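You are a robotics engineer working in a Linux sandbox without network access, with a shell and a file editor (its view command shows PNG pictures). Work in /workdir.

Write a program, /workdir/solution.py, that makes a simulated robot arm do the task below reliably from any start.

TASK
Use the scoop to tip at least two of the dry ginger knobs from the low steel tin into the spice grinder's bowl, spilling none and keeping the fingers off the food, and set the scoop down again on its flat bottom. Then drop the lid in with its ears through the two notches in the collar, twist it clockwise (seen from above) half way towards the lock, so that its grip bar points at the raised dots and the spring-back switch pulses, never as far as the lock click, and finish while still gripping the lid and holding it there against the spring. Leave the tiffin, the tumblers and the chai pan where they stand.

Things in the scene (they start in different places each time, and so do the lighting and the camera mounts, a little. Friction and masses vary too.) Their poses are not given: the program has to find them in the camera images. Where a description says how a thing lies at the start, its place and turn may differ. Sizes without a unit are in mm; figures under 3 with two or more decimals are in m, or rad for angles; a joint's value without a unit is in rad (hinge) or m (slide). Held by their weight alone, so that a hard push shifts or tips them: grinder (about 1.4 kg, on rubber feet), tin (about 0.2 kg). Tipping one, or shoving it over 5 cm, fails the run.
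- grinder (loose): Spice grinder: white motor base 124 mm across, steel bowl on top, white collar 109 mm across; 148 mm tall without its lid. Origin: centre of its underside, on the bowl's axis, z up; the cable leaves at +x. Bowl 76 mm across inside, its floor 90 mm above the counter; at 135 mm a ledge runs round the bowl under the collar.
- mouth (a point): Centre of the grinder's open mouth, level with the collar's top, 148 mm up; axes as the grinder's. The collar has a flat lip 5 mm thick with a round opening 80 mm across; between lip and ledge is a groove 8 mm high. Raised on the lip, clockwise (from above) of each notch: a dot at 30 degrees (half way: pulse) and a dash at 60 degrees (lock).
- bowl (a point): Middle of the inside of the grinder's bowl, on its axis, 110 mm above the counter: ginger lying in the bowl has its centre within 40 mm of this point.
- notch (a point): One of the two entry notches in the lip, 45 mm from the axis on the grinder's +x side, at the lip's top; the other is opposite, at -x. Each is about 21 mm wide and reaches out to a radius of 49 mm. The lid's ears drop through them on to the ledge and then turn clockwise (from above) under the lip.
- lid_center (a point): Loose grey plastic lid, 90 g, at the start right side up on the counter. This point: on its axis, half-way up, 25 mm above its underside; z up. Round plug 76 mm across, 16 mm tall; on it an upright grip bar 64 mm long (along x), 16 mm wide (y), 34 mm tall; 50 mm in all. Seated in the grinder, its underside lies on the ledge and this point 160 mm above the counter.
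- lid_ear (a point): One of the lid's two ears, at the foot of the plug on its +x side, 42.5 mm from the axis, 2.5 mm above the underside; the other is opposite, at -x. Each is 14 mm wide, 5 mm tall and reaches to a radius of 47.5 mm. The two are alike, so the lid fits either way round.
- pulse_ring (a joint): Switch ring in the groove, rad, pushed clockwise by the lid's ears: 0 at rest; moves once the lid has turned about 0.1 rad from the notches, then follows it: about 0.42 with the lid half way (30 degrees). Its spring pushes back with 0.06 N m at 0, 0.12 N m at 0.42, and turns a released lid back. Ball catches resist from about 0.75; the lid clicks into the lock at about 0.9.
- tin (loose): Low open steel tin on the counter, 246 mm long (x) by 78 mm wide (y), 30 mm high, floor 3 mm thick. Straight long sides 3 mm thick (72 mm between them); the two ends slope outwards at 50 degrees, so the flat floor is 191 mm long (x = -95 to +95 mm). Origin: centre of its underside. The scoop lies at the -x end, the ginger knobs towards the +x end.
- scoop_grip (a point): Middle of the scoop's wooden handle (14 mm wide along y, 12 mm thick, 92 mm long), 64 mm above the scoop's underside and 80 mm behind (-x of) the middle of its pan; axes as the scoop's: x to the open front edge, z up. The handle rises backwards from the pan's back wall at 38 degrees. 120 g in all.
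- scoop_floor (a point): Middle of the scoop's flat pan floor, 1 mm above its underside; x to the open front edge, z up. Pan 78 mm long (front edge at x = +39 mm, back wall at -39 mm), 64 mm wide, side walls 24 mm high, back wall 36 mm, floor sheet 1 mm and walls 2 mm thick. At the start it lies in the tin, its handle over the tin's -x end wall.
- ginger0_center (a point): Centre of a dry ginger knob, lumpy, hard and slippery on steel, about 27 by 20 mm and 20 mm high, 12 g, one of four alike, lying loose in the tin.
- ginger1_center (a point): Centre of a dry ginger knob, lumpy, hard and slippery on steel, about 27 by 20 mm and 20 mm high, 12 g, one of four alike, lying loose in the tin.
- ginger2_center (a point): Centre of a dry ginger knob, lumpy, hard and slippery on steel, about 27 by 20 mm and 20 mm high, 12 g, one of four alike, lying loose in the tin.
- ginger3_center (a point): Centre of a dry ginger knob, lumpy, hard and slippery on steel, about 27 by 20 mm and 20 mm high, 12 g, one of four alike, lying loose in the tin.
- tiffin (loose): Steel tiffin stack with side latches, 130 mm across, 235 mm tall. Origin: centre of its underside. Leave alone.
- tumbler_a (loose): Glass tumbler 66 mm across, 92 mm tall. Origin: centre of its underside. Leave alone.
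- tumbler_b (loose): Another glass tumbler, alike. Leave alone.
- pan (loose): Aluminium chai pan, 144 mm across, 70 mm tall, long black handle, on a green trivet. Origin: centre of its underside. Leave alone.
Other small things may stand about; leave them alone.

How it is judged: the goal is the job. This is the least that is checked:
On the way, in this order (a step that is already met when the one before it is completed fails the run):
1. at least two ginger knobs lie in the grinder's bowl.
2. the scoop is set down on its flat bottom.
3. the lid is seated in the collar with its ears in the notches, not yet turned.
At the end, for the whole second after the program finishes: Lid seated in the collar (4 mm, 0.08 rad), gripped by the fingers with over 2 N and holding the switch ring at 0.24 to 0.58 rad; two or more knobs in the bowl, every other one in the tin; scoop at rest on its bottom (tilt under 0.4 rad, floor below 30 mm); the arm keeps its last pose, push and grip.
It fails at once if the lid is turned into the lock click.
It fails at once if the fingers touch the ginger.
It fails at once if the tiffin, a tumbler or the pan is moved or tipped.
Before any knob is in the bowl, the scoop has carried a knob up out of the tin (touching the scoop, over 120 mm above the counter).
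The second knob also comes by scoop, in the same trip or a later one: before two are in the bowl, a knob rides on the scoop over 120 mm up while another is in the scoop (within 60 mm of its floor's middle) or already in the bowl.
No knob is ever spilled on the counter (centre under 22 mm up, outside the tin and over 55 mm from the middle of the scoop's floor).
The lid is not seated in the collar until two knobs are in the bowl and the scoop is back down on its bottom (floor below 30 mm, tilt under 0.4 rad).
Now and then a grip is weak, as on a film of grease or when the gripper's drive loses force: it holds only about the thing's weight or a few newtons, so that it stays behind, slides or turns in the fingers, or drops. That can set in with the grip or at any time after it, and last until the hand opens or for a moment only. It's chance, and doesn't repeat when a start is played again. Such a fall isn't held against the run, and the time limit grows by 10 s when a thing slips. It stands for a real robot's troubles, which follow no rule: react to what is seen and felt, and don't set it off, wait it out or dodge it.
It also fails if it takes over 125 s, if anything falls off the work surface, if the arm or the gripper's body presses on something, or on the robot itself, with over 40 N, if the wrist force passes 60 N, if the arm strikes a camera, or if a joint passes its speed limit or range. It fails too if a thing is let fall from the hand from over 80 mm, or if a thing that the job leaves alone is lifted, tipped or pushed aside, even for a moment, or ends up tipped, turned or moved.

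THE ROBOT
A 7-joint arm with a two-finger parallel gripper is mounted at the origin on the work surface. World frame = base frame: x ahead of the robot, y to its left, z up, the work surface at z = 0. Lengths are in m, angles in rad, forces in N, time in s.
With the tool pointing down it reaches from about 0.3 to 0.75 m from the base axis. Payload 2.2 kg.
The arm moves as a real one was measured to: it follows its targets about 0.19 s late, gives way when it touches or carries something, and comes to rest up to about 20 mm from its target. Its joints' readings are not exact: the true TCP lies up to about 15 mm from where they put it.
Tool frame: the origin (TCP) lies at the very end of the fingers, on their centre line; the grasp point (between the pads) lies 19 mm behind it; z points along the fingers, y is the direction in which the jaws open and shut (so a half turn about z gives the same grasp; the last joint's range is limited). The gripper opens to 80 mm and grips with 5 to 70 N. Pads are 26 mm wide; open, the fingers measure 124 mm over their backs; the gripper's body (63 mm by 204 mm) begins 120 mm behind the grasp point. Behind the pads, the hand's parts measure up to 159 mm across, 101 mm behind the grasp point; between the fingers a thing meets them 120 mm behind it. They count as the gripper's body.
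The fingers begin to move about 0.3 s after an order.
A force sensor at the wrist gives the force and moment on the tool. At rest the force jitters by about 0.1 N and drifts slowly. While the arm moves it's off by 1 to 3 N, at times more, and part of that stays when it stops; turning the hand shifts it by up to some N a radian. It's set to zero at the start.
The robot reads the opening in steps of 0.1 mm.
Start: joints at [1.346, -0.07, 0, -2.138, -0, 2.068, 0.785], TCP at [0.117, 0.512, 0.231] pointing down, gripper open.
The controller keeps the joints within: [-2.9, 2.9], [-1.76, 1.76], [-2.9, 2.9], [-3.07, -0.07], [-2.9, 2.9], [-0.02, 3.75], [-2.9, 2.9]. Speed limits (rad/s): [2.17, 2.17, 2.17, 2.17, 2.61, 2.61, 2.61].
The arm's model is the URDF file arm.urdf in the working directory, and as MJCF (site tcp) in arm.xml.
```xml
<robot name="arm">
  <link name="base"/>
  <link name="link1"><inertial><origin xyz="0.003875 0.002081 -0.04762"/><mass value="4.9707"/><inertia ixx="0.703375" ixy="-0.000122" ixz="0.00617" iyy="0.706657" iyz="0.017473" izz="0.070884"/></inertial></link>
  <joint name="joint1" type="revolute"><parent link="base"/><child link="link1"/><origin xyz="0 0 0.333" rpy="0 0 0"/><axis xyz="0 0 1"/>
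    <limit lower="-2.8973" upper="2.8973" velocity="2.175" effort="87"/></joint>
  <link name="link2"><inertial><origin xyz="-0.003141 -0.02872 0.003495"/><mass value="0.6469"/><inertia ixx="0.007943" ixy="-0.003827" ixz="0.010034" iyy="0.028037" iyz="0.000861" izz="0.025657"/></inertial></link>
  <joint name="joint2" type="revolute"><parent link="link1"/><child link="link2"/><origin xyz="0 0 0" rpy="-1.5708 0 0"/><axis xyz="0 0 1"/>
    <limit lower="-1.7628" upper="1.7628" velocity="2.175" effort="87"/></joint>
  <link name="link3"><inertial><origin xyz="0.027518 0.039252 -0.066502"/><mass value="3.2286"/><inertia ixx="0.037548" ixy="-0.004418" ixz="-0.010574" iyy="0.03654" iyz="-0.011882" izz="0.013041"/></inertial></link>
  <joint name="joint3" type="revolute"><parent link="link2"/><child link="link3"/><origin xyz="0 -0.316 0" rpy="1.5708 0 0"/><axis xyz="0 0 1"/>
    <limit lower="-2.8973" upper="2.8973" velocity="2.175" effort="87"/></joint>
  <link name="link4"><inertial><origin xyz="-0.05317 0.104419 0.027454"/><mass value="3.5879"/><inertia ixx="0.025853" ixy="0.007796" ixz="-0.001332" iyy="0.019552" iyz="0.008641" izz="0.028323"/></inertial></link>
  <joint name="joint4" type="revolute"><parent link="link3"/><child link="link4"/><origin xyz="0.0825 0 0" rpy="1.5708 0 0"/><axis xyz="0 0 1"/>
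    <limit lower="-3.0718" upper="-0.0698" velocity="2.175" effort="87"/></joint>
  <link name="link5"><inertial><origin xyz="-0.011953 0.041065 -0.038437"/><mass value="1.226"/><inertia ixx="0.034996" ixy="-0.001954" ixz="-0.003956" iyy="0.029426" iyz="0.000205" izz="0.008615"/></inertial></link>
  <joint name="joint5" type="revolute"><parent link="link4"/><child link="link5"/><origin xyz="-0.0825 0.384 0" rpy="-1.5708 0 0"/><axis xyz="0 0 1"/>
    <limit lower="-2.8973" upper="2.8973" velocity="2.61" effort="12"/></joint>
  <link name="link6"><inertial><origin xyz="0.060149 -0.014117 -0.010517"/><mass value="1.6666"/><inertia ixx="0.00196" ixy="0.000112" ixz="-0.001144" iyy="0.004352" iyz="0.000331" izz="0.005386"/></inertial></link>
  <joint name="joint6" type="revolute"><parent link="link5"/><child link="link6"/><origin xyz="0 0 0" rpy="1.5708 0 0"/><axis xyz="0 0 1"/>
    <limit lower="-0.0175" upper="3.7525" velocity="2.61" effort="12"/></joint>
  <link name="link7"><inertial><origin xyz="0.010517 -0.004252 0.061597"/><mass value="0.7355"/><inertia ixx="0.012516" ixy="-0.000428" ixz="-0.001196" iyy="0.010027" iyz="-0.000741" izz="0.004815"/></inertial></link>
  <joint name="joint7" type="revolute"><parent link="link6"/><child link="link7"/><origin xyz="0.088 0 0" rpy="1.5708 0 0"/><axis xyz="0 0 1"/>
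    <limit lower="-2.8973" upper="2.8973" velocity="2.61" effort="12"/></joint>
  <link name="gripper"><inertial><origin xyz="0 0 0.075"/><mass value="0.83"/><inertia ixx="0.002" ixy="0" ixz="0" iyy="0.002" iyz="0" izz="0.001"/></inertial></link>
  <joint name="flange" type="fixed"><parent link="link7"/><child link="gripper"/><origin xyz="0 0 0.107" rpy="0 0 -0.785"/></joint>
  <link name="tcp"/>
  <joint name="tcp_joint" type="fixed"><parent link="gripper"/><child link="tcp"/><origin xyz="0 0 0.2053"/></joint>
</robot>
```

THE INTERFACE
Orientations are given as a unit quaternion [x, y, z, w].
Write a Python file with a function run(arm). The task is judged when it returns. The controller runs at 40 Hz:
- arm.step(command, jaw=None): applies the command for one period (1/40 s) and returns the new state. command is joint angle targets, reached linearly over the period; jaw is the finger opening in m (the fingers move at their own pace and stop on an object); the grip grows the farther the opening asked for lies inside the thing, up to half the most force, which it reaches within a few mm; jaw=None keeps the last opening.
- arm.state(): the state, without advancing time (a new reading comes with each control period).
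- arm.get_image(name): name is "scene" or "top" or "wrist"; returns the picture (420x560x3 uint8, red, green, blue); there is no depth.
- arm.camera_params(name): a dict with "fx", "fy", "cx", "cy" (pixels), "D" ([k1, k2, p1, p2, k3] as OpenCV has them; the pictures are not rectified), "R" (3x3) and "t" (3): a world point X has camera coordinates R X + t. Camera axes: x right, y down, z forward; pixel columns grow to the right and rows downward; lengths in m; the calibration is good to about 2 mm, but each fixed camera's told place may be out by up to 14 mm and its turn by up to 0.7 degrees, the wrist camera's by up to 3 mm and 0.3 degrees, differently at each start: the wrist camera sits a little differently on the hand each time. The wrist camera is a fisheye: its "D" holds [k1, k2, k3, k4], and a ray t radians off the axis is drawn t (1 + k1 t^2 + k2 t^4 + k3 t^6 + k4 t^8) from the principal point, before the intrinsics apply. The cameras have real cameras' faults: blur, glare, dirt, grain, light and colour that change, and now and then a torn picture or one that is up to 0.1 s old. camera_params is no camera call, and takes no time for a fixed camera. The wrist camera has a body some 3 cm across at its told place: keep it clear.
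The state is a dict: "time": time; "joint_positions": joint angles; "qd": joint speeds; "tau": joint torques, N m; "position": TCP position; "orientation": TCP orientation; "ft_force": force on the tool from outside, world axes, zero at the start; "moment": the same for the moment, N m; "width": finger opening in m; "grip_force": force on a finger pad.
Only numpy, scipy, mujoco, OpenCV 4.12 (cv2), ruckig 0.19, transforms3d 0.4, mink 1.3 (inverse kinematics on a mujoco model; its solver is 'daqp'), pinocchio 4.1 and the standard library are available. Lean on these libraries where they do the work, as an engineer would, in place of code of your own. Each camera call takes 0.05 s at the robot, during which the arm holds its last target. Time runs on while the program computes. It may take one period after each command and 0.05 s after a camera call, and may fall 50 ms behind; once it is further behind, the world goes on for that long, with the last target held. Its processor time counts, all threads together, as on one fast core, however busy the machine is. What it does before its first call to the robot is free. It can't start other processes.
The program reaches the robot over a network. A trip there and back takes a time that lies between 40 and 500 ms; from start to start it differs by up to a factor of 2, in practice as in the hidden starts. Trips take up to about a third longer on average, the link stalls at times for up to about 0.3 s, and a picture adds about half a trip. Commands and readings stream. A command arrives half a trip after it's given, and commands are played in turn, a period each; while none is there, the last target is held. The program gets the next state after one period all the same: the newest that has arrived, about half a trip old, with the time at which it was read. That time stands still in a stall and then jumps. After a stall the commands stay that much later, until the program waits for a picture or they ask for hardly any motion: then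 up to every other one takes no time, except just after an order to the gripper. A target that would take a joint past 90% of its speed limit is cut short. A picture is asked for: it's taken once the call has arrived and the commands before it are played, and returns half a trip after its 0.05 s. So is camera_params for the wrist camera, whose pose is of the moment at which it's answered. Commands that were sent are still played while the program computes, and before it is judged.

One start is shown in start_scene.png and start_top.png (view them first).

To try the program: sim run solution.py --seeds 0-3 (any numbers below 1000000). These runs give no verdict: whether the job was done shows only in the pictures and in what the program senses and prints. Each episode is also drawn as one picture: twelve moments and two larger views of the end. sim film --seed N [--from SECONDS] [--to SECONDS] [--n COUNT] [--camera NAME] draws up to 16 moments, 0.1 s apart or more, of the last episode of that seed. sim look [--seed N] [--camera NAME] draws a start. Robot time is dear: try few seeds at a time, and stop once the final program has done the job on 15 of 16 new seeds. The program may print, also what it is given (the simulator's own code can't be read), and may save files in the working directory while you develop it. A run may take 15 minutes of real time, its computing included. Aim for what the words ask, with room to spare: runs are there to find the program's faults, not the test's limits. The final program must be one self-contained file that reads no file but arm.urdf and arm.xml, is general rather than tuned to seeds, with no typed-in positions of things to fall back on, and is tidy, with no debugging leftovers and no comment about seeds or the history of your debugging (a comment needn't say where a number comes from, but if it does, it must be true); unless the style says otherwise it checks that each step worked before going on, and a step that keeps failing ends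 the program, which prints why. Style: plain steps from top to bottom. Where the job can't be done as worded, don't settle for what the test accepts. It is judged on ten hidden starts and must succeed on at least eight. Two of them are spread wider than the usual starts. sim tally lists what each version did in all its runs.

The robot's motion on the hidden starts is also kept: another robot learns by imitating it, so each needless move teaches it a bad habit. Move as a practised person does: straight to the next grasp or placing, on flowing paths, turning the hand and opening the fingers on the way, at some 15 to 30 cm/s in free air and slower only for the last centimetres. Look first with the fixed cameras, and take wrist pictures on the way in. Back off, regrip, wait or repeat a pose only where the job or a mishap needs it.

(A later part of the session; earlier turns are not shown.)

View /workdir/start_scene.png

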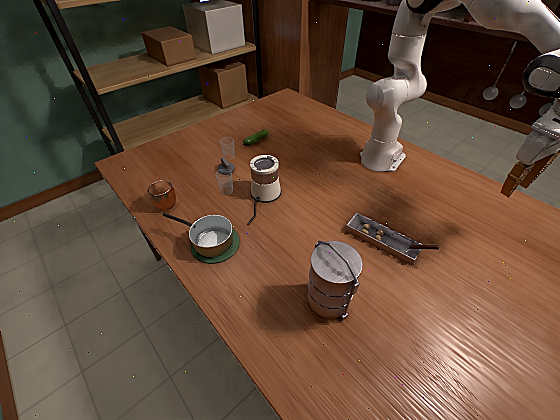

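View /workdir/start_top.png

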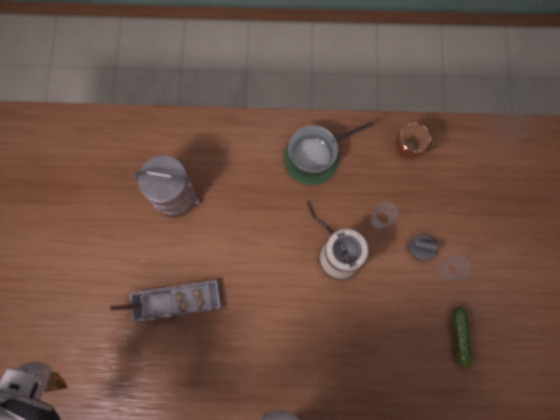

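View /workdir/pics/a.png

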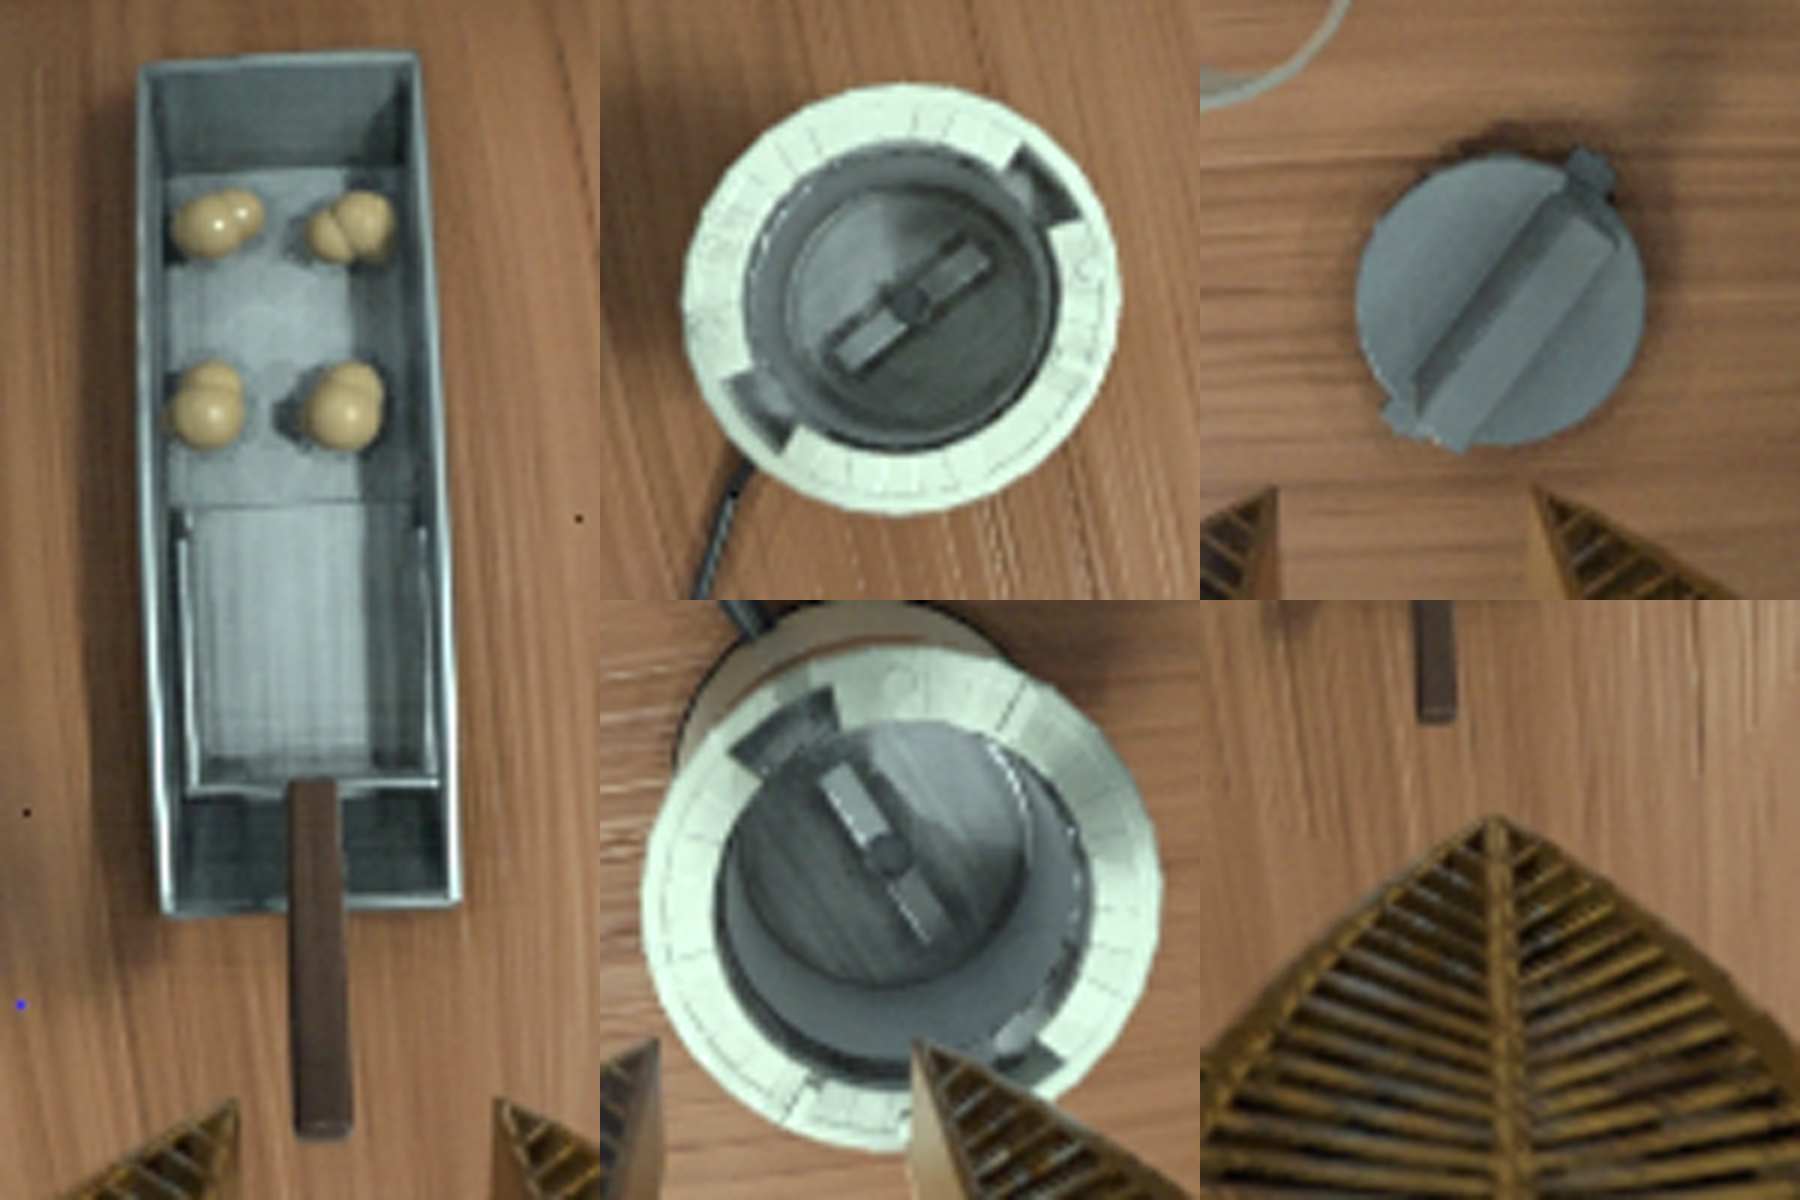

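```bash
cd /workdir; mkdir -p src; cat > src/a_head.py <<'E'
"""Scoop ginger into the spice grinder, seat the lid and hold it at "pulse".

The top camera gives the layout; the wrist camera, fitted with the things' known
shapes, gives the millimetres. The job itself is run(), at the end of the file.
Lengths are in m, angles in rad, poses are 4x4 matrices.
"""
from collections import deque, namedtuple

import cv2
import mink
import mujoco
import numpy as np
from numpy.linalg import inv, norm
from scipy.ndimage import convolve1d, gaussian_filter1d, maximum_filter1d
from scipy.spatial import ConvexHull
from scipy.spatial.transform import Rotation, Slerp

cv2.setNumThreads(1)
DEG = np.pi / 180


class Failure(Exception):
    """A step that keeps failing."""


def pose(position=(0, 0, 0), yaw=0.0, pitch=0.0, roll=0.0):
    T = np.eye(4)
    T[:3, :3] = Rotation.from_euler("ZYX", [yaw, pitch, roll]).as_matrix()
    T[:3, 3] = position
    return T


def apply(T, points):
    return np.asarray(points) @ T[:3, :3].T + T[:3, 3]


def heading(T):
    return np.arctan2(T[1, 0], T[0, 0])


def pitch_of(T):
    """Positive with the x axis pointing downhill."""
    return -np.arcsin(T[2, 0])


def wrap(angle, period=2 * np.pi):
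    return (angle + period / 2) % period - period / 2


def raised(T, height):
    return pose((0, 0, height)) @ T


def upright(T):
    return pose(T[:3, 3], heading(T))


DOWN = pose(roll=np.pi)  # the tool pointing down, its camera on the +x side


E
cat > src/b_shapes.py <<'E'
# ---------------------------------------------------------------- shapes

TIN_FLOOR, TIN_FLOOR_END, TIN_RIM, TIN_SLOPE = 0.003, 0.095, 0.030, 50 * DEG
SCOOP_LIP = 0.039
HANDLE = pose((-0.080, 0, 0.064), pitch=38 * DEG)
COLLAR_TOP, LEDGE = 0.148, 0.135
TIFFIN_LID = 0.195

# What an edge looks like in a picture, and from where it can be seen.
ANY, BRIGHT_INSIDE, GREY_INSIDE = 0, 1, 2
ALWAYS, NEAR_SIDE, FAR_SIDE = 0, 1, -1

Edges = namedtuple("Edges", "point along out look side")
Shape = namedtuple("Shape", "edges solids")


def rectangle(x0, x1, half_width):
    return np.array([[x0, -half_width], [x1, -half_width], [x1, half_width], [x0, half_width]])


def arc(radius, start=0.0, stop=2 * np.pi, count=25):
    angle = np.linspace(start, stop, count)
    return radius * np.c_[np.cos(angle), np.sin(angle)]


def closed(polygon):
    return np.vstack([polygon, polygon[:1]])


def edge(corners, z, look=ANY, side=ALWAYS, frame=np.eye(4), step=0.004):
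    """Samples along a level polyline that has the inside on its left."""
    point, along = [], []
    for a, b in zip(np.asarray(corners)[:-1], np.asarray(corners)[1:]):
        count = max(1, round(norm(b - a) / step))
        for u in (np.arange(count) + 0.5) / count:
            point.append([*(a + u * (b - a)), z])
            along.append([*(b - a) / norm(b - a), 0])
    out = np.cross(along, [0, 0, 1])
    turn = frame[:3, :3].T
    return Edges(apply(frame, point), along @ turn, out @ turn,
                 np.full(len(point), look), np.full(len(point), side))


def outline(corners, z0, z1, **options):
    """The silhouette of a prism seen from above."""
    return [edge(corners, z1, side=FAR_SIDE, **options), edge(corners, z0, side=NEAR_SIDE, **options)]


def solid(corners):
    """A convex body as its bounding planes."""
    return np.unique(ConvexHull(corners).equations.round(7), axis=0)


def prism(polygon, z0, z1, frame=np.eye(4)):
    return solid(apply(frame, [[x, y, z] for x, y in polygon for z in (z0, z1)]))


def shape(edges, solids=()):
    return Shape(Edges(*map(np.concatenate, zip(*edges))), list(solids))


def placed(T, solids):
    return [planes @ inv(T) for planes in solids]


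def finger_solids(tool, width):
    """Both fingers, a little oversize, for telling what they hide."""
    section = [(-0.002, 0.003), (0.004, 0.003), (-0.002, -0.12), (0.046, -0.12)]
    return [solid(apply(tool, [[x, s * (width / 2 + y), z] for x in (-0.015, 0.015) for y, z in section]))
            for s in (1, -1)]


def make_scoop():
    handle = rectangle(-0.046, 0.046, 0.007)
    edges = outline(closed(handle), -0.006, 0.006, frame=HANDLE, step=0.003)
    edges.append(edge([[SCOOP_LIP, -0.030], [SCOOP_LIP, 0.030]], 0.001, step=0.002))
    edges.append(edge([[-0.039, 0.032], [-0.039, -0.032]], 0.036, step=0.003))
    edges.append(edge([[-0.035, -0.032], [0.020, -0.032]], 0.024))
    edges.append(edge([[0.020, 0.032], [-0.035, 0.032]], 0.024))
    return shape(edges, [prism(handle, -0.006, 0.006, HANDLE)])


def make_collar():
    notch = 15 * DEG
    edges = [edge(arc(0.0547), COLLAR_TOP, BRIGHT_INSIDE, step=0.005)]
    for start in (0, np.pi):
        lip = arc(0.040, start + np.pi - notch, start + notch, 21)
        recess = arc(0.049, start + notch, start - notch, 5)
        edges.append(edge(lip, COLLAR_TOP, BRIGHT_INSIDE, step=0.005))
        edges.append(edge(np.vstack([lip[-1], recess, arc(0.040, start - notch, 0, 1)]),
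                          COLLAR_TOP, BRIGHT_INSIDE, step=0.002))
    return shape(edges)


def make_lid():
    bar = rectangle(-0.032, 0.032, 0.008)
    edges = [edge(closed(bar), 0.050, step=0.003), edge(closed(bar), 0.016, side=NEAR_SIDE)]
    for frame in (pose(), pose(yaw=np.pi)):
        edges += outline(arc(0.038, 12 * DEG, 168 * DEG, 40), 0, 0.016, frame=frame)
        edges += outline(rectangle(0.040, 0.0475, 0.007), 0, 0.005, frame=frame, step=0.002)
    return shape(edges, [prism(bar, 0.016, 0.050), prism(arc(0.038)[:-1], 0, 0.016)])


TIN = shape([edge(closed(rectangle(-0.123, 0.123, 0.039)), TIN_RIM, GREY_INSIDE)])
TIFFIN = shape([edge(arc(0.062), TIFFIN_LID, step=0.008)])
SCOOP, COLLAR, LID = make_scoop(), make_collar(), make_lid()
SCOOP_PAN = [prism(rectangle(-0.042, 0.042, 0.035), 0, 0.027)]


E
cat > src/c_vision.py <<'E'
# ---------------------------------------------------------------- pictures

class View:
    """A picture with the camera that took it, and the solids that block its sight."""

    def __init__(self, image, lens, camera, blockers=()):
        self.rgb = cv2.GaussianBlur(image.astype(np.float32), (0, 0), 0.7) + 4
        self.focal = np.array([lens["fx"], lens["fy"]])
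        self.centre = np.array([lens["cx"], lens["cy"]])
        self.distortion = np.asarray(lens["D"], float)
        self.eye, self.to_camera = camera[:3, 3], inv(camera)
        self.blockers = list(blockers)

    def project(self, points):
        P, D = apply(self.to_camera, points), self.distortion
        r, z = np.hypot(P[..., 0], P[..., 1]) + 1e-12, P[..., 2]
        if len(D) == 4:
            angle = np.arctan2(r, z)
            scale = angle * np.polyval([*D[::-1], 1], angle ** 2) / r
        else:
            scale = np.polyval([D[4], D[1], D[0], 1], (r / z) ** 2) / z
        return P[..., :2] * scale[..., None] * self.focal + self.centre

    def colours(self, pixels):
        return cv2.remap(self.rgb, pixels.astype(np.float32), None, cv2.INTER_LINEAR,
                         borderMode=cv2.BORDER_REPLICATE)

    def hidden(self, points, solids=()):
        """Which points have a solid between them and the camera."""
        ray = self.eye - points
        start = points + 0.001 * ray / norm(ray, axis=1, keepdims=True)
        hit = np.zeros(len(points), bool)
        for planes in [*self.blockers, *solids]:
            rate = ray @ planes[:, :3].T + 1e-12
            cross = -(start @ planes[:, :3].T + planes[:, 3] + 0.0001) / rate
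            enter = np.where(rate < 0, cross, 0).max(1, initial=0)
            hit |= enter < np.where(rate > 0, cross, 1).min(1, initial=1)
        return hit


def camera_pose(params):
    to_camera = np.eye(4)
    to_camera[:3, :3], to_camera[:3, 3] = params["R"], params["t"]
    return inv(to_camera)


def warmth(rgb):
    """High on wood, about nothing on steel and plastic, whatever the brightness."""
    return 3 * (rgb[..., 0] - rgb[..., 2]) / (rgb[..., 0] + rgb[..., 1] + rgb[..., 2])


# ---------------------------------------------------------------- fitting a shape to a picture

Fit = namedtuple("Fit", "pose support")
SUBPIXEL = 0.5
TRIALS = np.vstack([np.zeros(6), np.random.default_rng(0).normal(size=(2500, 6))])


def nudged(T, change):
    """T moved and turned along its own axes."""
    step = np.eye(4)
    step[:3, :3], step[:3, 3] = Rotation.from_rotvec(change[3:]).as_matrix(), change[:3]
    return T @ step


def edge_profiles(view, model, T, reach, blockers):
    """For each visible edge sample: how edge-like the picture is across it, and how
    many pixels it moves across itself per unit of each of the six pose changes."""
    edges = model.edges
    facing = np.sign(np.sum((apply(inv(T), view.eye) - edges.point) * edges.out, axis=1))
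    keep = (edges.side == ALWAYS) | (edges.side == facing)
    keep[keep] = ~view.hidden(apply(T, edges.point[keep]), [*placed(T, model.solids), *blockers])
    if keep.sum() < 20:
        return None
    point, along, _, look, _ = (field[keep] for field in edges)
    pixel = view.project(apply(T, point))
    rate = (view.project(apply(T, point[:, None] + 1e-4 * np.eye(3))) - pixel[:, None]) / 1e-4
    tangent = np.einsum("ni,nij->nj", along, rate)
    tangent /= norm(tangent, axis=1, keepdims=True)
    normal = np.c_[-tangent[:, 1], tangent[:, 0]]
    shift = np.einsum("nij,nj->ni", rate, normal)

    across = np.arange(-reach - 2, reach + 2.1, SUBPIXEL)[None, :, None] * normal[:, None]
    rgb = sum(view.colours(pixel[:, None] + across + s * tangent[:, None]) for s in (-1, 0, 1)) / 3
    slope = (rgb[:, 5:-3] - rgb[:, 3:-5]) / (rgb.mean(axis=(1, 2), keepdims=True) + 10)
    strength = norm(slope, axis=2)
    warmer = warmth(rgb[:, 8:]) - warmth(rgb[:, :-8])
    strength *= np.where(look[:, None] == BRIGHT_INSIDE, slope.sum(2) < 0, 1)
    strength *= np.where(look[:, None] == GREY_INSIDE, np.clip(warmer / 0.15, 0, 1), 1)
    return strength, np.c_[shift, np.cross(point, shift)]


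def best_trial(strength, jacobian, spread, count):
    """The best of many random pose changes, and its score."""
    score = gaussian_filter1d(strength / (strength + 0.15), 1.2, axis=1)
    score[:, [0, -1]] = 0
    width = score.shape[1]
    column = (TRIALS[:count] * spread / SUBPIXEL).astype(np.float32) @ jacobian.T.astype(np.float32)
    column = np.clip(column + width / 2, 0, width - 1).astype(np.int32)
    total = score.ravel()[column + width * np.arange(len(score), dtype=np.int32)].mean(1)
    total -= 0.002 * np.sum(TRIALS[:count] ** 2 * (spread > 1e-4), axis=1)
    return TRIALS[total.argmax()] * spread, total.max()


def fit(view, model, guesses, spread, blockers=()):
    """The pose near one of the guesses at which the model's edges lie on the picture's.

    spread: how far off a guess may be, along and about its own axes.
    The support is the share of the edge samples that found a crisp edge."""
    spread = np.maximum(spread, 1e-6)
    count = len(TRIALS) if len(guesses) == 1 else 300
    starts = []
    for guess in guesses:
        found = edge_profiles(view, model, guess, 10, blockers)
        if found is not None:
            starts.append((*best_trial(*found, spread, count), guess))
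    if not starts:
        return Fit(guesses[0], 0.0)
    change, _, guess = max(starts, key=lambda start: start[1])
    offsets = np.arange(-3, 3.1, SUBPIXEL)
    for tolerance in (1.5, 1.0, 0.8, 0.6, 0.6):
        found = edge_profiles(view, model, nudged(guess, change), 3, blockers)
        if found is None:
            return Fit(guess, 0.0)
        strength, jacobian = found
        peak = (strength * np.exp(-(offsets / (2 * tolerance)) ** 2 / 2))[:, 1:-1]
        crest = (strength[:, 1:-1] >= strength[:, :-2]) & (strength[:, 1:-1] > strength[:, 2:])
        column = (peak * crest).argmax(1) + 1
        left, mid, right = (strength[np.arange(len(column)), column + k] for k in (-1, 0, 1))
        error = offsets[column] + SUBPIXEL * np.clip((right - left) / (4 * mid - 2 * left - 2 * right + 1e-9), -1, 1)
        trust = crest.any(1) * mid ** 2 / (mid ** 2 + 0.08 ** 2)
        weight = trust / (1 + (error / tolerance) ** 2) ** 2
        change = change + np.linalg.solve(jacobian.T * weight @ jacobian + np.diag(spread ** -2),
                                          jacobian.T @ (weight * error) - change / spread ** 2)
    return Fit(nudged(guess, change), float(np.mean(trust * (abs(error) < 0.8))))


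def spread(xy, z, yaw, tilt=0.0):
    return np.array([xy, xy, z, tilt, tilt, yaw])


def every_turn(T, step=6 * DEG):
    """Guesses for a thing that looks the same after half a turn."""
    return [T @ pose(yaw=yaw) for yaw in np.arange(-np.pi / 2, np.pi / 2, step)]


# ---------------------------------------------------------------- finding things in a plan view

class Plan:
    """A square of the counter as seen from straight above, at any height."""

    def __init__(self, view, centre, reach, cell, floor=0.0):
        self.view, self.cell, self.floor, self.slices = view, cell, floor, {}
        steps = np.arange(-round(reach / cell), round(reach / cell) + 1) * cell
        self.x, self.y = np.meshgrid(centre[0] + steps, centre[1] + steps, indexing="ij")

    def rgb(self, z):
        if z not in self.slices:
            points = np.dstack([self.x, self.y, np.full_like(self.x, self.floor + z)])
            self.slices[z] = self.view.colours(self.view.project(points))
        return self.slices[z]

    def background(self, layer, scale):
        """The counter's own value of a layer: its median over 30 cm."""
        shrink = self.cell / 0.012
        small = cv2.resize(layer * scale, None, fx=shrink, fy=shrink, interpolation=cv2.INTER_AREA)
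        small = cv2.medianBlur(np.pad(np.clip(small, 0, 255).astype(np.uint8), 12, "reflect"), 25)
        return cv2.resize(small[12:-12, 12:-12].astype(np.float32), layer.shape) / scale

    def grey(self, z):
        warm = warmth(self.rgb(z))
        return np.clip(1 - warm / np.maximum(self.background(warm, 200), 0.15), 0, 1)

    def light(self, z):
        level = self.rgb(z) @ np.full(3, 1 / 3, np.float32)
        return np.log(level / np.maximum(self.background(level, 1), 8))

    def green(self, z):
        r, g, b = cv2.split(self.rgb(z))
        return np.clip(24 * (g - np.maximum(r, b)) / (r + g + b), 0, 1)

    def ring(self, layer, inner, outer):
        """The layer's mean over a ring about each place."""
        steps = np.arange(-int(outer / self.cell), int(outer / self.cell) + 1) * self.cell
        radius = np.hypot(*np.meshgrid(steps, steps))
        kernel = ((radius >= inner) & (radius <= outer)).astype(np.float32)
        return cv2.filter2D(layer, -1, kernel / kernel.sum())

    def box(self, layer, length, width, yaw):
        """How much the layer is higher in a rectangle about each place than just round it."""
        def total(a, b):
            size = [2 * round(side / 2 / self.cell - 0.5) + 1 for side in (b, a)]
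            return cv2.boxFilter(turned, -1, size, normalize=False), size[0] * size[1]
        turn = cv2.getRotationMatrix2D([(len(layer) - 1) / 2] * 2, -yaw / DEG, 1)
        turned = cv2.warpAffine(layer, turn, layer.shape)
        (inner, n), (outer, m) = total(length, width), total(length + 0.036, width + 0.036)
        return cv2.warpAffine(inner / n - (outer - inner) / (m - n), turn, layer.shape,
                              flags=cv2.INTER_LINEAR | cv2.WARP_INVERSE_MAP)

    def distance(self, point):
        return np.hypot(self.x - point[0], self.y - point[1])

    def best(self, score, allowed=True):
        index = np.unravel_index(np.where(allowed, score, -np.inf).argmax(), score.shape)
        return np.array([self.x[index], self.y[index], self.floor]), score[index]


def find_tin(plan, yaws, allowed=True):
    grey = plan.grey(TIN_RIM)
    found = [(*plan.best(plan.box(grey, 0.246, 0.078, yaw), allowed), yaw) for yaw in yaws]
    position, score, yaw = max(found, key=lambda candidate: candidate[1])
    return Fit(pose(position, yaw), score)


def find_grinder(plan, allowed=True):
    grey, light = plan.grey(COLLAR_TOP), plan.light(COLLAR_TOP)
    collar = plan.ring(light, 0.042, 0.052)
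    contrast = collar - np.maximum(plan.ring(light, 0.022, 0.036), plan.ring(light, 0.058, 0.066))
    position, score = plan.best(2 * np.minimum(contrast, 0.3) + plan.ring(grey, 0, 0.052)
                                - plan.ring(grey, 0.072, 0.088), allowed)
    return Fit(pose(position), score)


def find_lid(plan, allowed=True):
    grey, light = plan.grey(0.02), plan.light(0.02)
    brighter = plan.ring(light, 0, 0.034) - plan.ring(light, 0.046, 0.058)
    position, score = plan.best(plan.ring(grey, 0, 0.034) - plan.ring(grey, 0.046, 0.058)
                                - 0.5 * np.maximum(brighter, -0.2) - 2 * plan.ring(plan.green(0.02), 0, 0.05),
                                allowed)
    return Fit(pose(position), score)


def find_tiffin(plan, allowed):
    top, middle = plan.grey(TIFFIN_LID), plan.grey(TIN_RIM)
    position, score = plan.best(plan.ring(top, 0, 0.060) - plan.ring(top, 0.068, 0.085)
                                + 0.5 * plan.ring(middle, 0, 0.060), allowed)
    return Fit(pose(position), score)


def scoop_end_first(view, tin):
    """The tin's pose with +x at the ginger: the handle is a dark stripe beyond the other end."""
    def evidence(T):
        def patch(frame, x0, x1, ys):
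            points = [[[x, y, 0] for x in np.linspace(x0, x1, 12)] for y in ys]
            return view.colours(view.project(apply(frame, points)))
        stripes = np.log(patch(T @ pose((-0.05, 0, 0)) @ HANDLE, -0.035, -0.005,
                               np.arange(-0.028, 0.029, 0.004)).mean(axis=(1, 2)))
        ginger = warmth(patch(raised(T, 0.015), 0.010, 0.085, np.arange(-0.024, 0.025, 0.006)))
        return np.median(stripes) - stripes[4:-4].min() + 3 * ginger.mean()
    return max((tin, tin @ pose(yaw=np.pi)), key=evidence)


Layout = namedtuple("Layout", "tin grinder lid tiffin clutter plan")


def survey(view):
    """Where everything stands, from the top camera; None if something can't be made out."""
    plan = Plan(view, (0.5, 0), 0.66, 0.005)
    free = (plan.x > 0.24) & (plan.distance((0, 0)) < 0.95)
    tin = find_tin(plan, np.arange(0, np.pi, 6 * DEG), free)
    for x in (-0.08, 0, 0.08):
        free &= plan.distance(apply(tin.pose, (x, 0, 0))) > 0.06
    green = plan.green(0)
    trivet, _ = plan.best(plan.ring(green, 0.06, 0.085) + plan.ring(plan.grey(0.06), 0, 0.06) / 2, free)
    free &= plan.distance(trivet) > 0.10
    grinder = find_grinder(plan, free)
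    free &= plan.distance(grinder.pose[:3, 3]) > 0.09
    tiffin = find_tiffin(plan, free)
    lid = find_lid(plan, free & (plan.distance(tiffin.pose[:3, 3]) > 0.11) & (plan.distance((0, 0)) < 0.85))
    if min(tin.support, grinder.support, lid.support) < 0.35:
        return None
    light = plan.light(0.02)
    clutter = (plan.grey(0.02) > 0.4) | (green > 0.3) | (abs(light - cv2.blur(light, (9, 9))) > 0.25)
    return Layout(scoop_end_first(view, fit(view, TIN, [tin.pose], spread(0.004, 0, 2 * DEG)).pose),
                  fit(view, COLLAR, every_turn(grinder.pose, 10 * DEG), spread(0.003, 0, 4 * DEG)).pose,
                  fit(view, LID, every_turn(lid.pose, 10 * DEG), spread(0.003, 0, 4 * DEG)).pose,
                  fit(view, TIFFIN, [tiffin.pose], spread(0.005, 0, 0)).pose,
                  cv2.medianBlur(clutter.astype(np.uint8), 3), plan)


E
cat > dev/lib.py <<'E'
import glob,pickle,sys,time
exec(''.join(open('/workdir/src/'+f).read() for f in sorted(__import__('os').listdir('/workdir/src'))))
np.set_printoptions(precision=1,suppress=True,linewidth=220)
def draw(view,items,centre,size=130,S=4,gain=None):
    u=view.project(np.asarray(centre,float)); x0,y0=int(u[0]-size/2),int(u[1]-size/2)
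    im=np.pad(view.rgb-4,((300,300),(300,300),(0,0)))[y0+300:y0+300+size,x0+300:x0+300+size,::-1]
    im=np.clip(im*(gain or 130/max(im.mean(),20)),0,255).astype(np.uint8)
    im=cv2.resize(im,None,fx=S,fy=S,interpolation=cv2.INTER_CUBIC)
    for k,(m,T) in enumerate(items):
        e=m.edges; f=np.sign(np.sum((apply(inv(T),view.eye)-e.point)*e.out,1)); keep=(e.side==0)|(e.side==f)
        P=apply(T,e.point[keep]); P=P[~view.hidden(P,placed(T,m.solids))]
        for p in (view.project(P)-[x0,y0]+.5)*S-.5: cv2.circle(im,(int(p[0]*4),int(p[1]*4)),4,[(0,255,0),(255,0,255),(0,0,255),(255,255,0)][k],-1,8,2)
    return im
def sheet(ims,n,fn='/workdir/pics/a.png'):
    h=max(i.shape[0] for i in ims);w=max(i.shape[1] for i in ims)
    ims=[np.pad(i,((0,h-i.shape[0]),(0,w-i.shape[1]),(0,0))) for i in ims]
    ims=ims+[ims[0]*0]*(-len(ims)%n); cv2.imwrite(fn,np.vstack([np.hstack(ims[i:i+n]) for i in range(0,len(ims),n)]))
def show(T): return '%s %s'%(T[:3,3]*1e3,Rotation.from_matrix(T[:3,:3]).as_euler('ZYX',degrees=True))
def tool_of(s):
    T=np.eye(4);T[:3,:3]=Rotation.from_quat(s['orientation']).as_matrix();T[:3,3]=s['position'];return T
E
cat > dev/t1.py <<'E'
from lib import *
d=pickle.load(open(sorted(glob.glob('data/p1*'))[0],'rb'));P={p['tag']:p for p in d['pics']}
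def V(t):
    p=P[t];return View(p['im'],p['p'],camera_pose(p['p']),finger_solids(tool_of(p['st']),p['st']['width']) if p['cam']=='wrist' else [])
t=time.process_time();v=V('top');L=survey(v);print(time.process_time()-t,*[show(x) for x in L[:4]],sep='\n')
ims=[draw(v,[(TIN,L.tin),(TIFFIN,L.tiffin)],L.tin[:3,3]+[.1,0,0],200,3),draw(v,[(COLLAR,L.grinder),(LID,L.lid)],(L.lid[:3,3]+L.grinder[:3,3])/2,200,3)]
for k in ['tin1','tin2','tin3','closed']:
    t=time.process_time();v=V(k);c=find_tin(Plan(v,L.tin[:3,3],.2,.003),heading(L.tin)+np.arange(-4,5,2)*DEG)
    f=fit(v,TIN,[c.pose],spread(.003,.008,1*DEG,.5*DEG));s=fit(v,SCOOP,[f.pose@pose((-.05,0,.003))],[.005,.002,0,0,0,1.5*DEG])
    print(k,'%.2f'%(time.process_time()-t),show(c.pose),c.support,show(f.pose),f.support,show(inv(f.pose)@s.pose),s.support)
    ims.append(draw(v,[(TIN,f.pose),(SCOOP,s.pose)],apply(f.pose,(-.04,0,.03)),200,3))
for k in ['gr1','gr2','lid1']:
    t=time.process_time();v=V(k);c=find_grinder(Plan(v,L.grinder[:3,3],.15,.003));f=fit(v,COLLAR,every_turn(c.pose),spread(.003,.008,3*DEG,.5*DEG))
    print(k,'%.2f'%(time.process_time()-t),show(c.pose),c.support,show(f.pose),f.support);ims.append(draw(v,[(COLLAR,f.pose)],apply(f.pose,(0,0,.148)),120,5))
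for k in ['gr1','lid1','lid2']:
    t=time.process_time();v=V(k);c=find_lid(Plan(v,L.lid[:3,3],.15,.003));f=fit(v,LID,every_turn(c.pose),spread(.003,.008,3*DEG,.5*DEG))
    print(k,'%.2f'%(time.process_time()-t),show(c.pose),c.support,show(f.pose),f.support);ims.append(draw(v,[(LID,f.pose)],apply(f.pose,(0,0,.02)),75,8))
sheet(ims,4)
E
python dev/t1.py
```

View /workdir/pics/a.png

```text
1.007454733
[519.2 328.6  -0. ] [-93.1  -0.   -0. ]
[462.2  18.8   0. ] [25.8  0.   0. ]
[ 542.8 -340.8    0. ] [-41.4   0.   -0. ]
[728.5 393.7  -0. ] [ 0. -0.  0.]
tin1 0.10 [540.2 307.6   0. ] [-91.1   0.    0. ] 0.6914443 [541.7 312.5  -1. ] [-91.5  -0.   -0. ] 0.9312422275543213 [-53.5  -2.1   3. ] [ 1.2 -0.   0. ] 0.7329133749008179
tin2 0.14 [540.2 307.6   0. ] [-91.1   0.    0. ] 0.6937877 [541.8 312.4  -1.2] [-91.5  -0.1  -0. ] 0.9135334491729736 [-53.1  -2.1   3. ] [ 1.2 -0.   0. ] 0.6978386044502258
tin3 0.14 [537.2 304.6   0. ] [-91.1   0.    0. ] 0.6837335 [537.6 312.1   8. ] [-91.5   0.3   0.1] 0.8973124623298645 [-55.5  -2.3   3. ] [-0.1  0.   0. ] 0.4617399573326111
closed 0.16 [540.2 307.6   0. ] [-91.1   0.    0. ] 0.6936161 [543.2 310.9  -5.3] [-91.6  -0.   -0. ] 0.9455240964889526 [-54.3  -2.3   3. ] [ 1.1 -0.   0. ] 0.6842557191848755
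gr1 0.38 [483.2  -2.2   0. ] [0. 0. 0.] 1.5866129 [484.3  -1.7   6.3] [27.9  0.1 -0. ] 0.9273085594177246
gr2 0.13 [480.2  -2.2   0. ] [0. 0. 0.] 1.5252092 [477.8  -1.3   5.9] [26.2 -0.  -0.1] 0.919162929058075
lid1 0.12 [462.2  -5.2   0. ] [0. 0. 0.] 1.5170628 [464.5  -4.3   0.9] [29.4  0.2 -0.1] 0.9445144534111023
gr1 0.14 [ 575.8 -361.8    0. ] [0. 0. 0.] 0.81317765 [ 577.4 -364.6    7.9] [-38.7   0.1   0.1] 0.7705869078636169
lid1 0.14 [ 563.8 -370.8    0. ] [0. 0. 0.] 0.9250427 [ 557.3 -371.6    2.1] [-37.   -0.1   0.1] 0.7003986835479736
lid2 0.14 [ 560.8 -370.8    0. ] [0. 0. 0.] 0.9234851 [ 557.3 -370.7    2.7] [-36.6  -0.1   0.2] 0.6954693794250488
```

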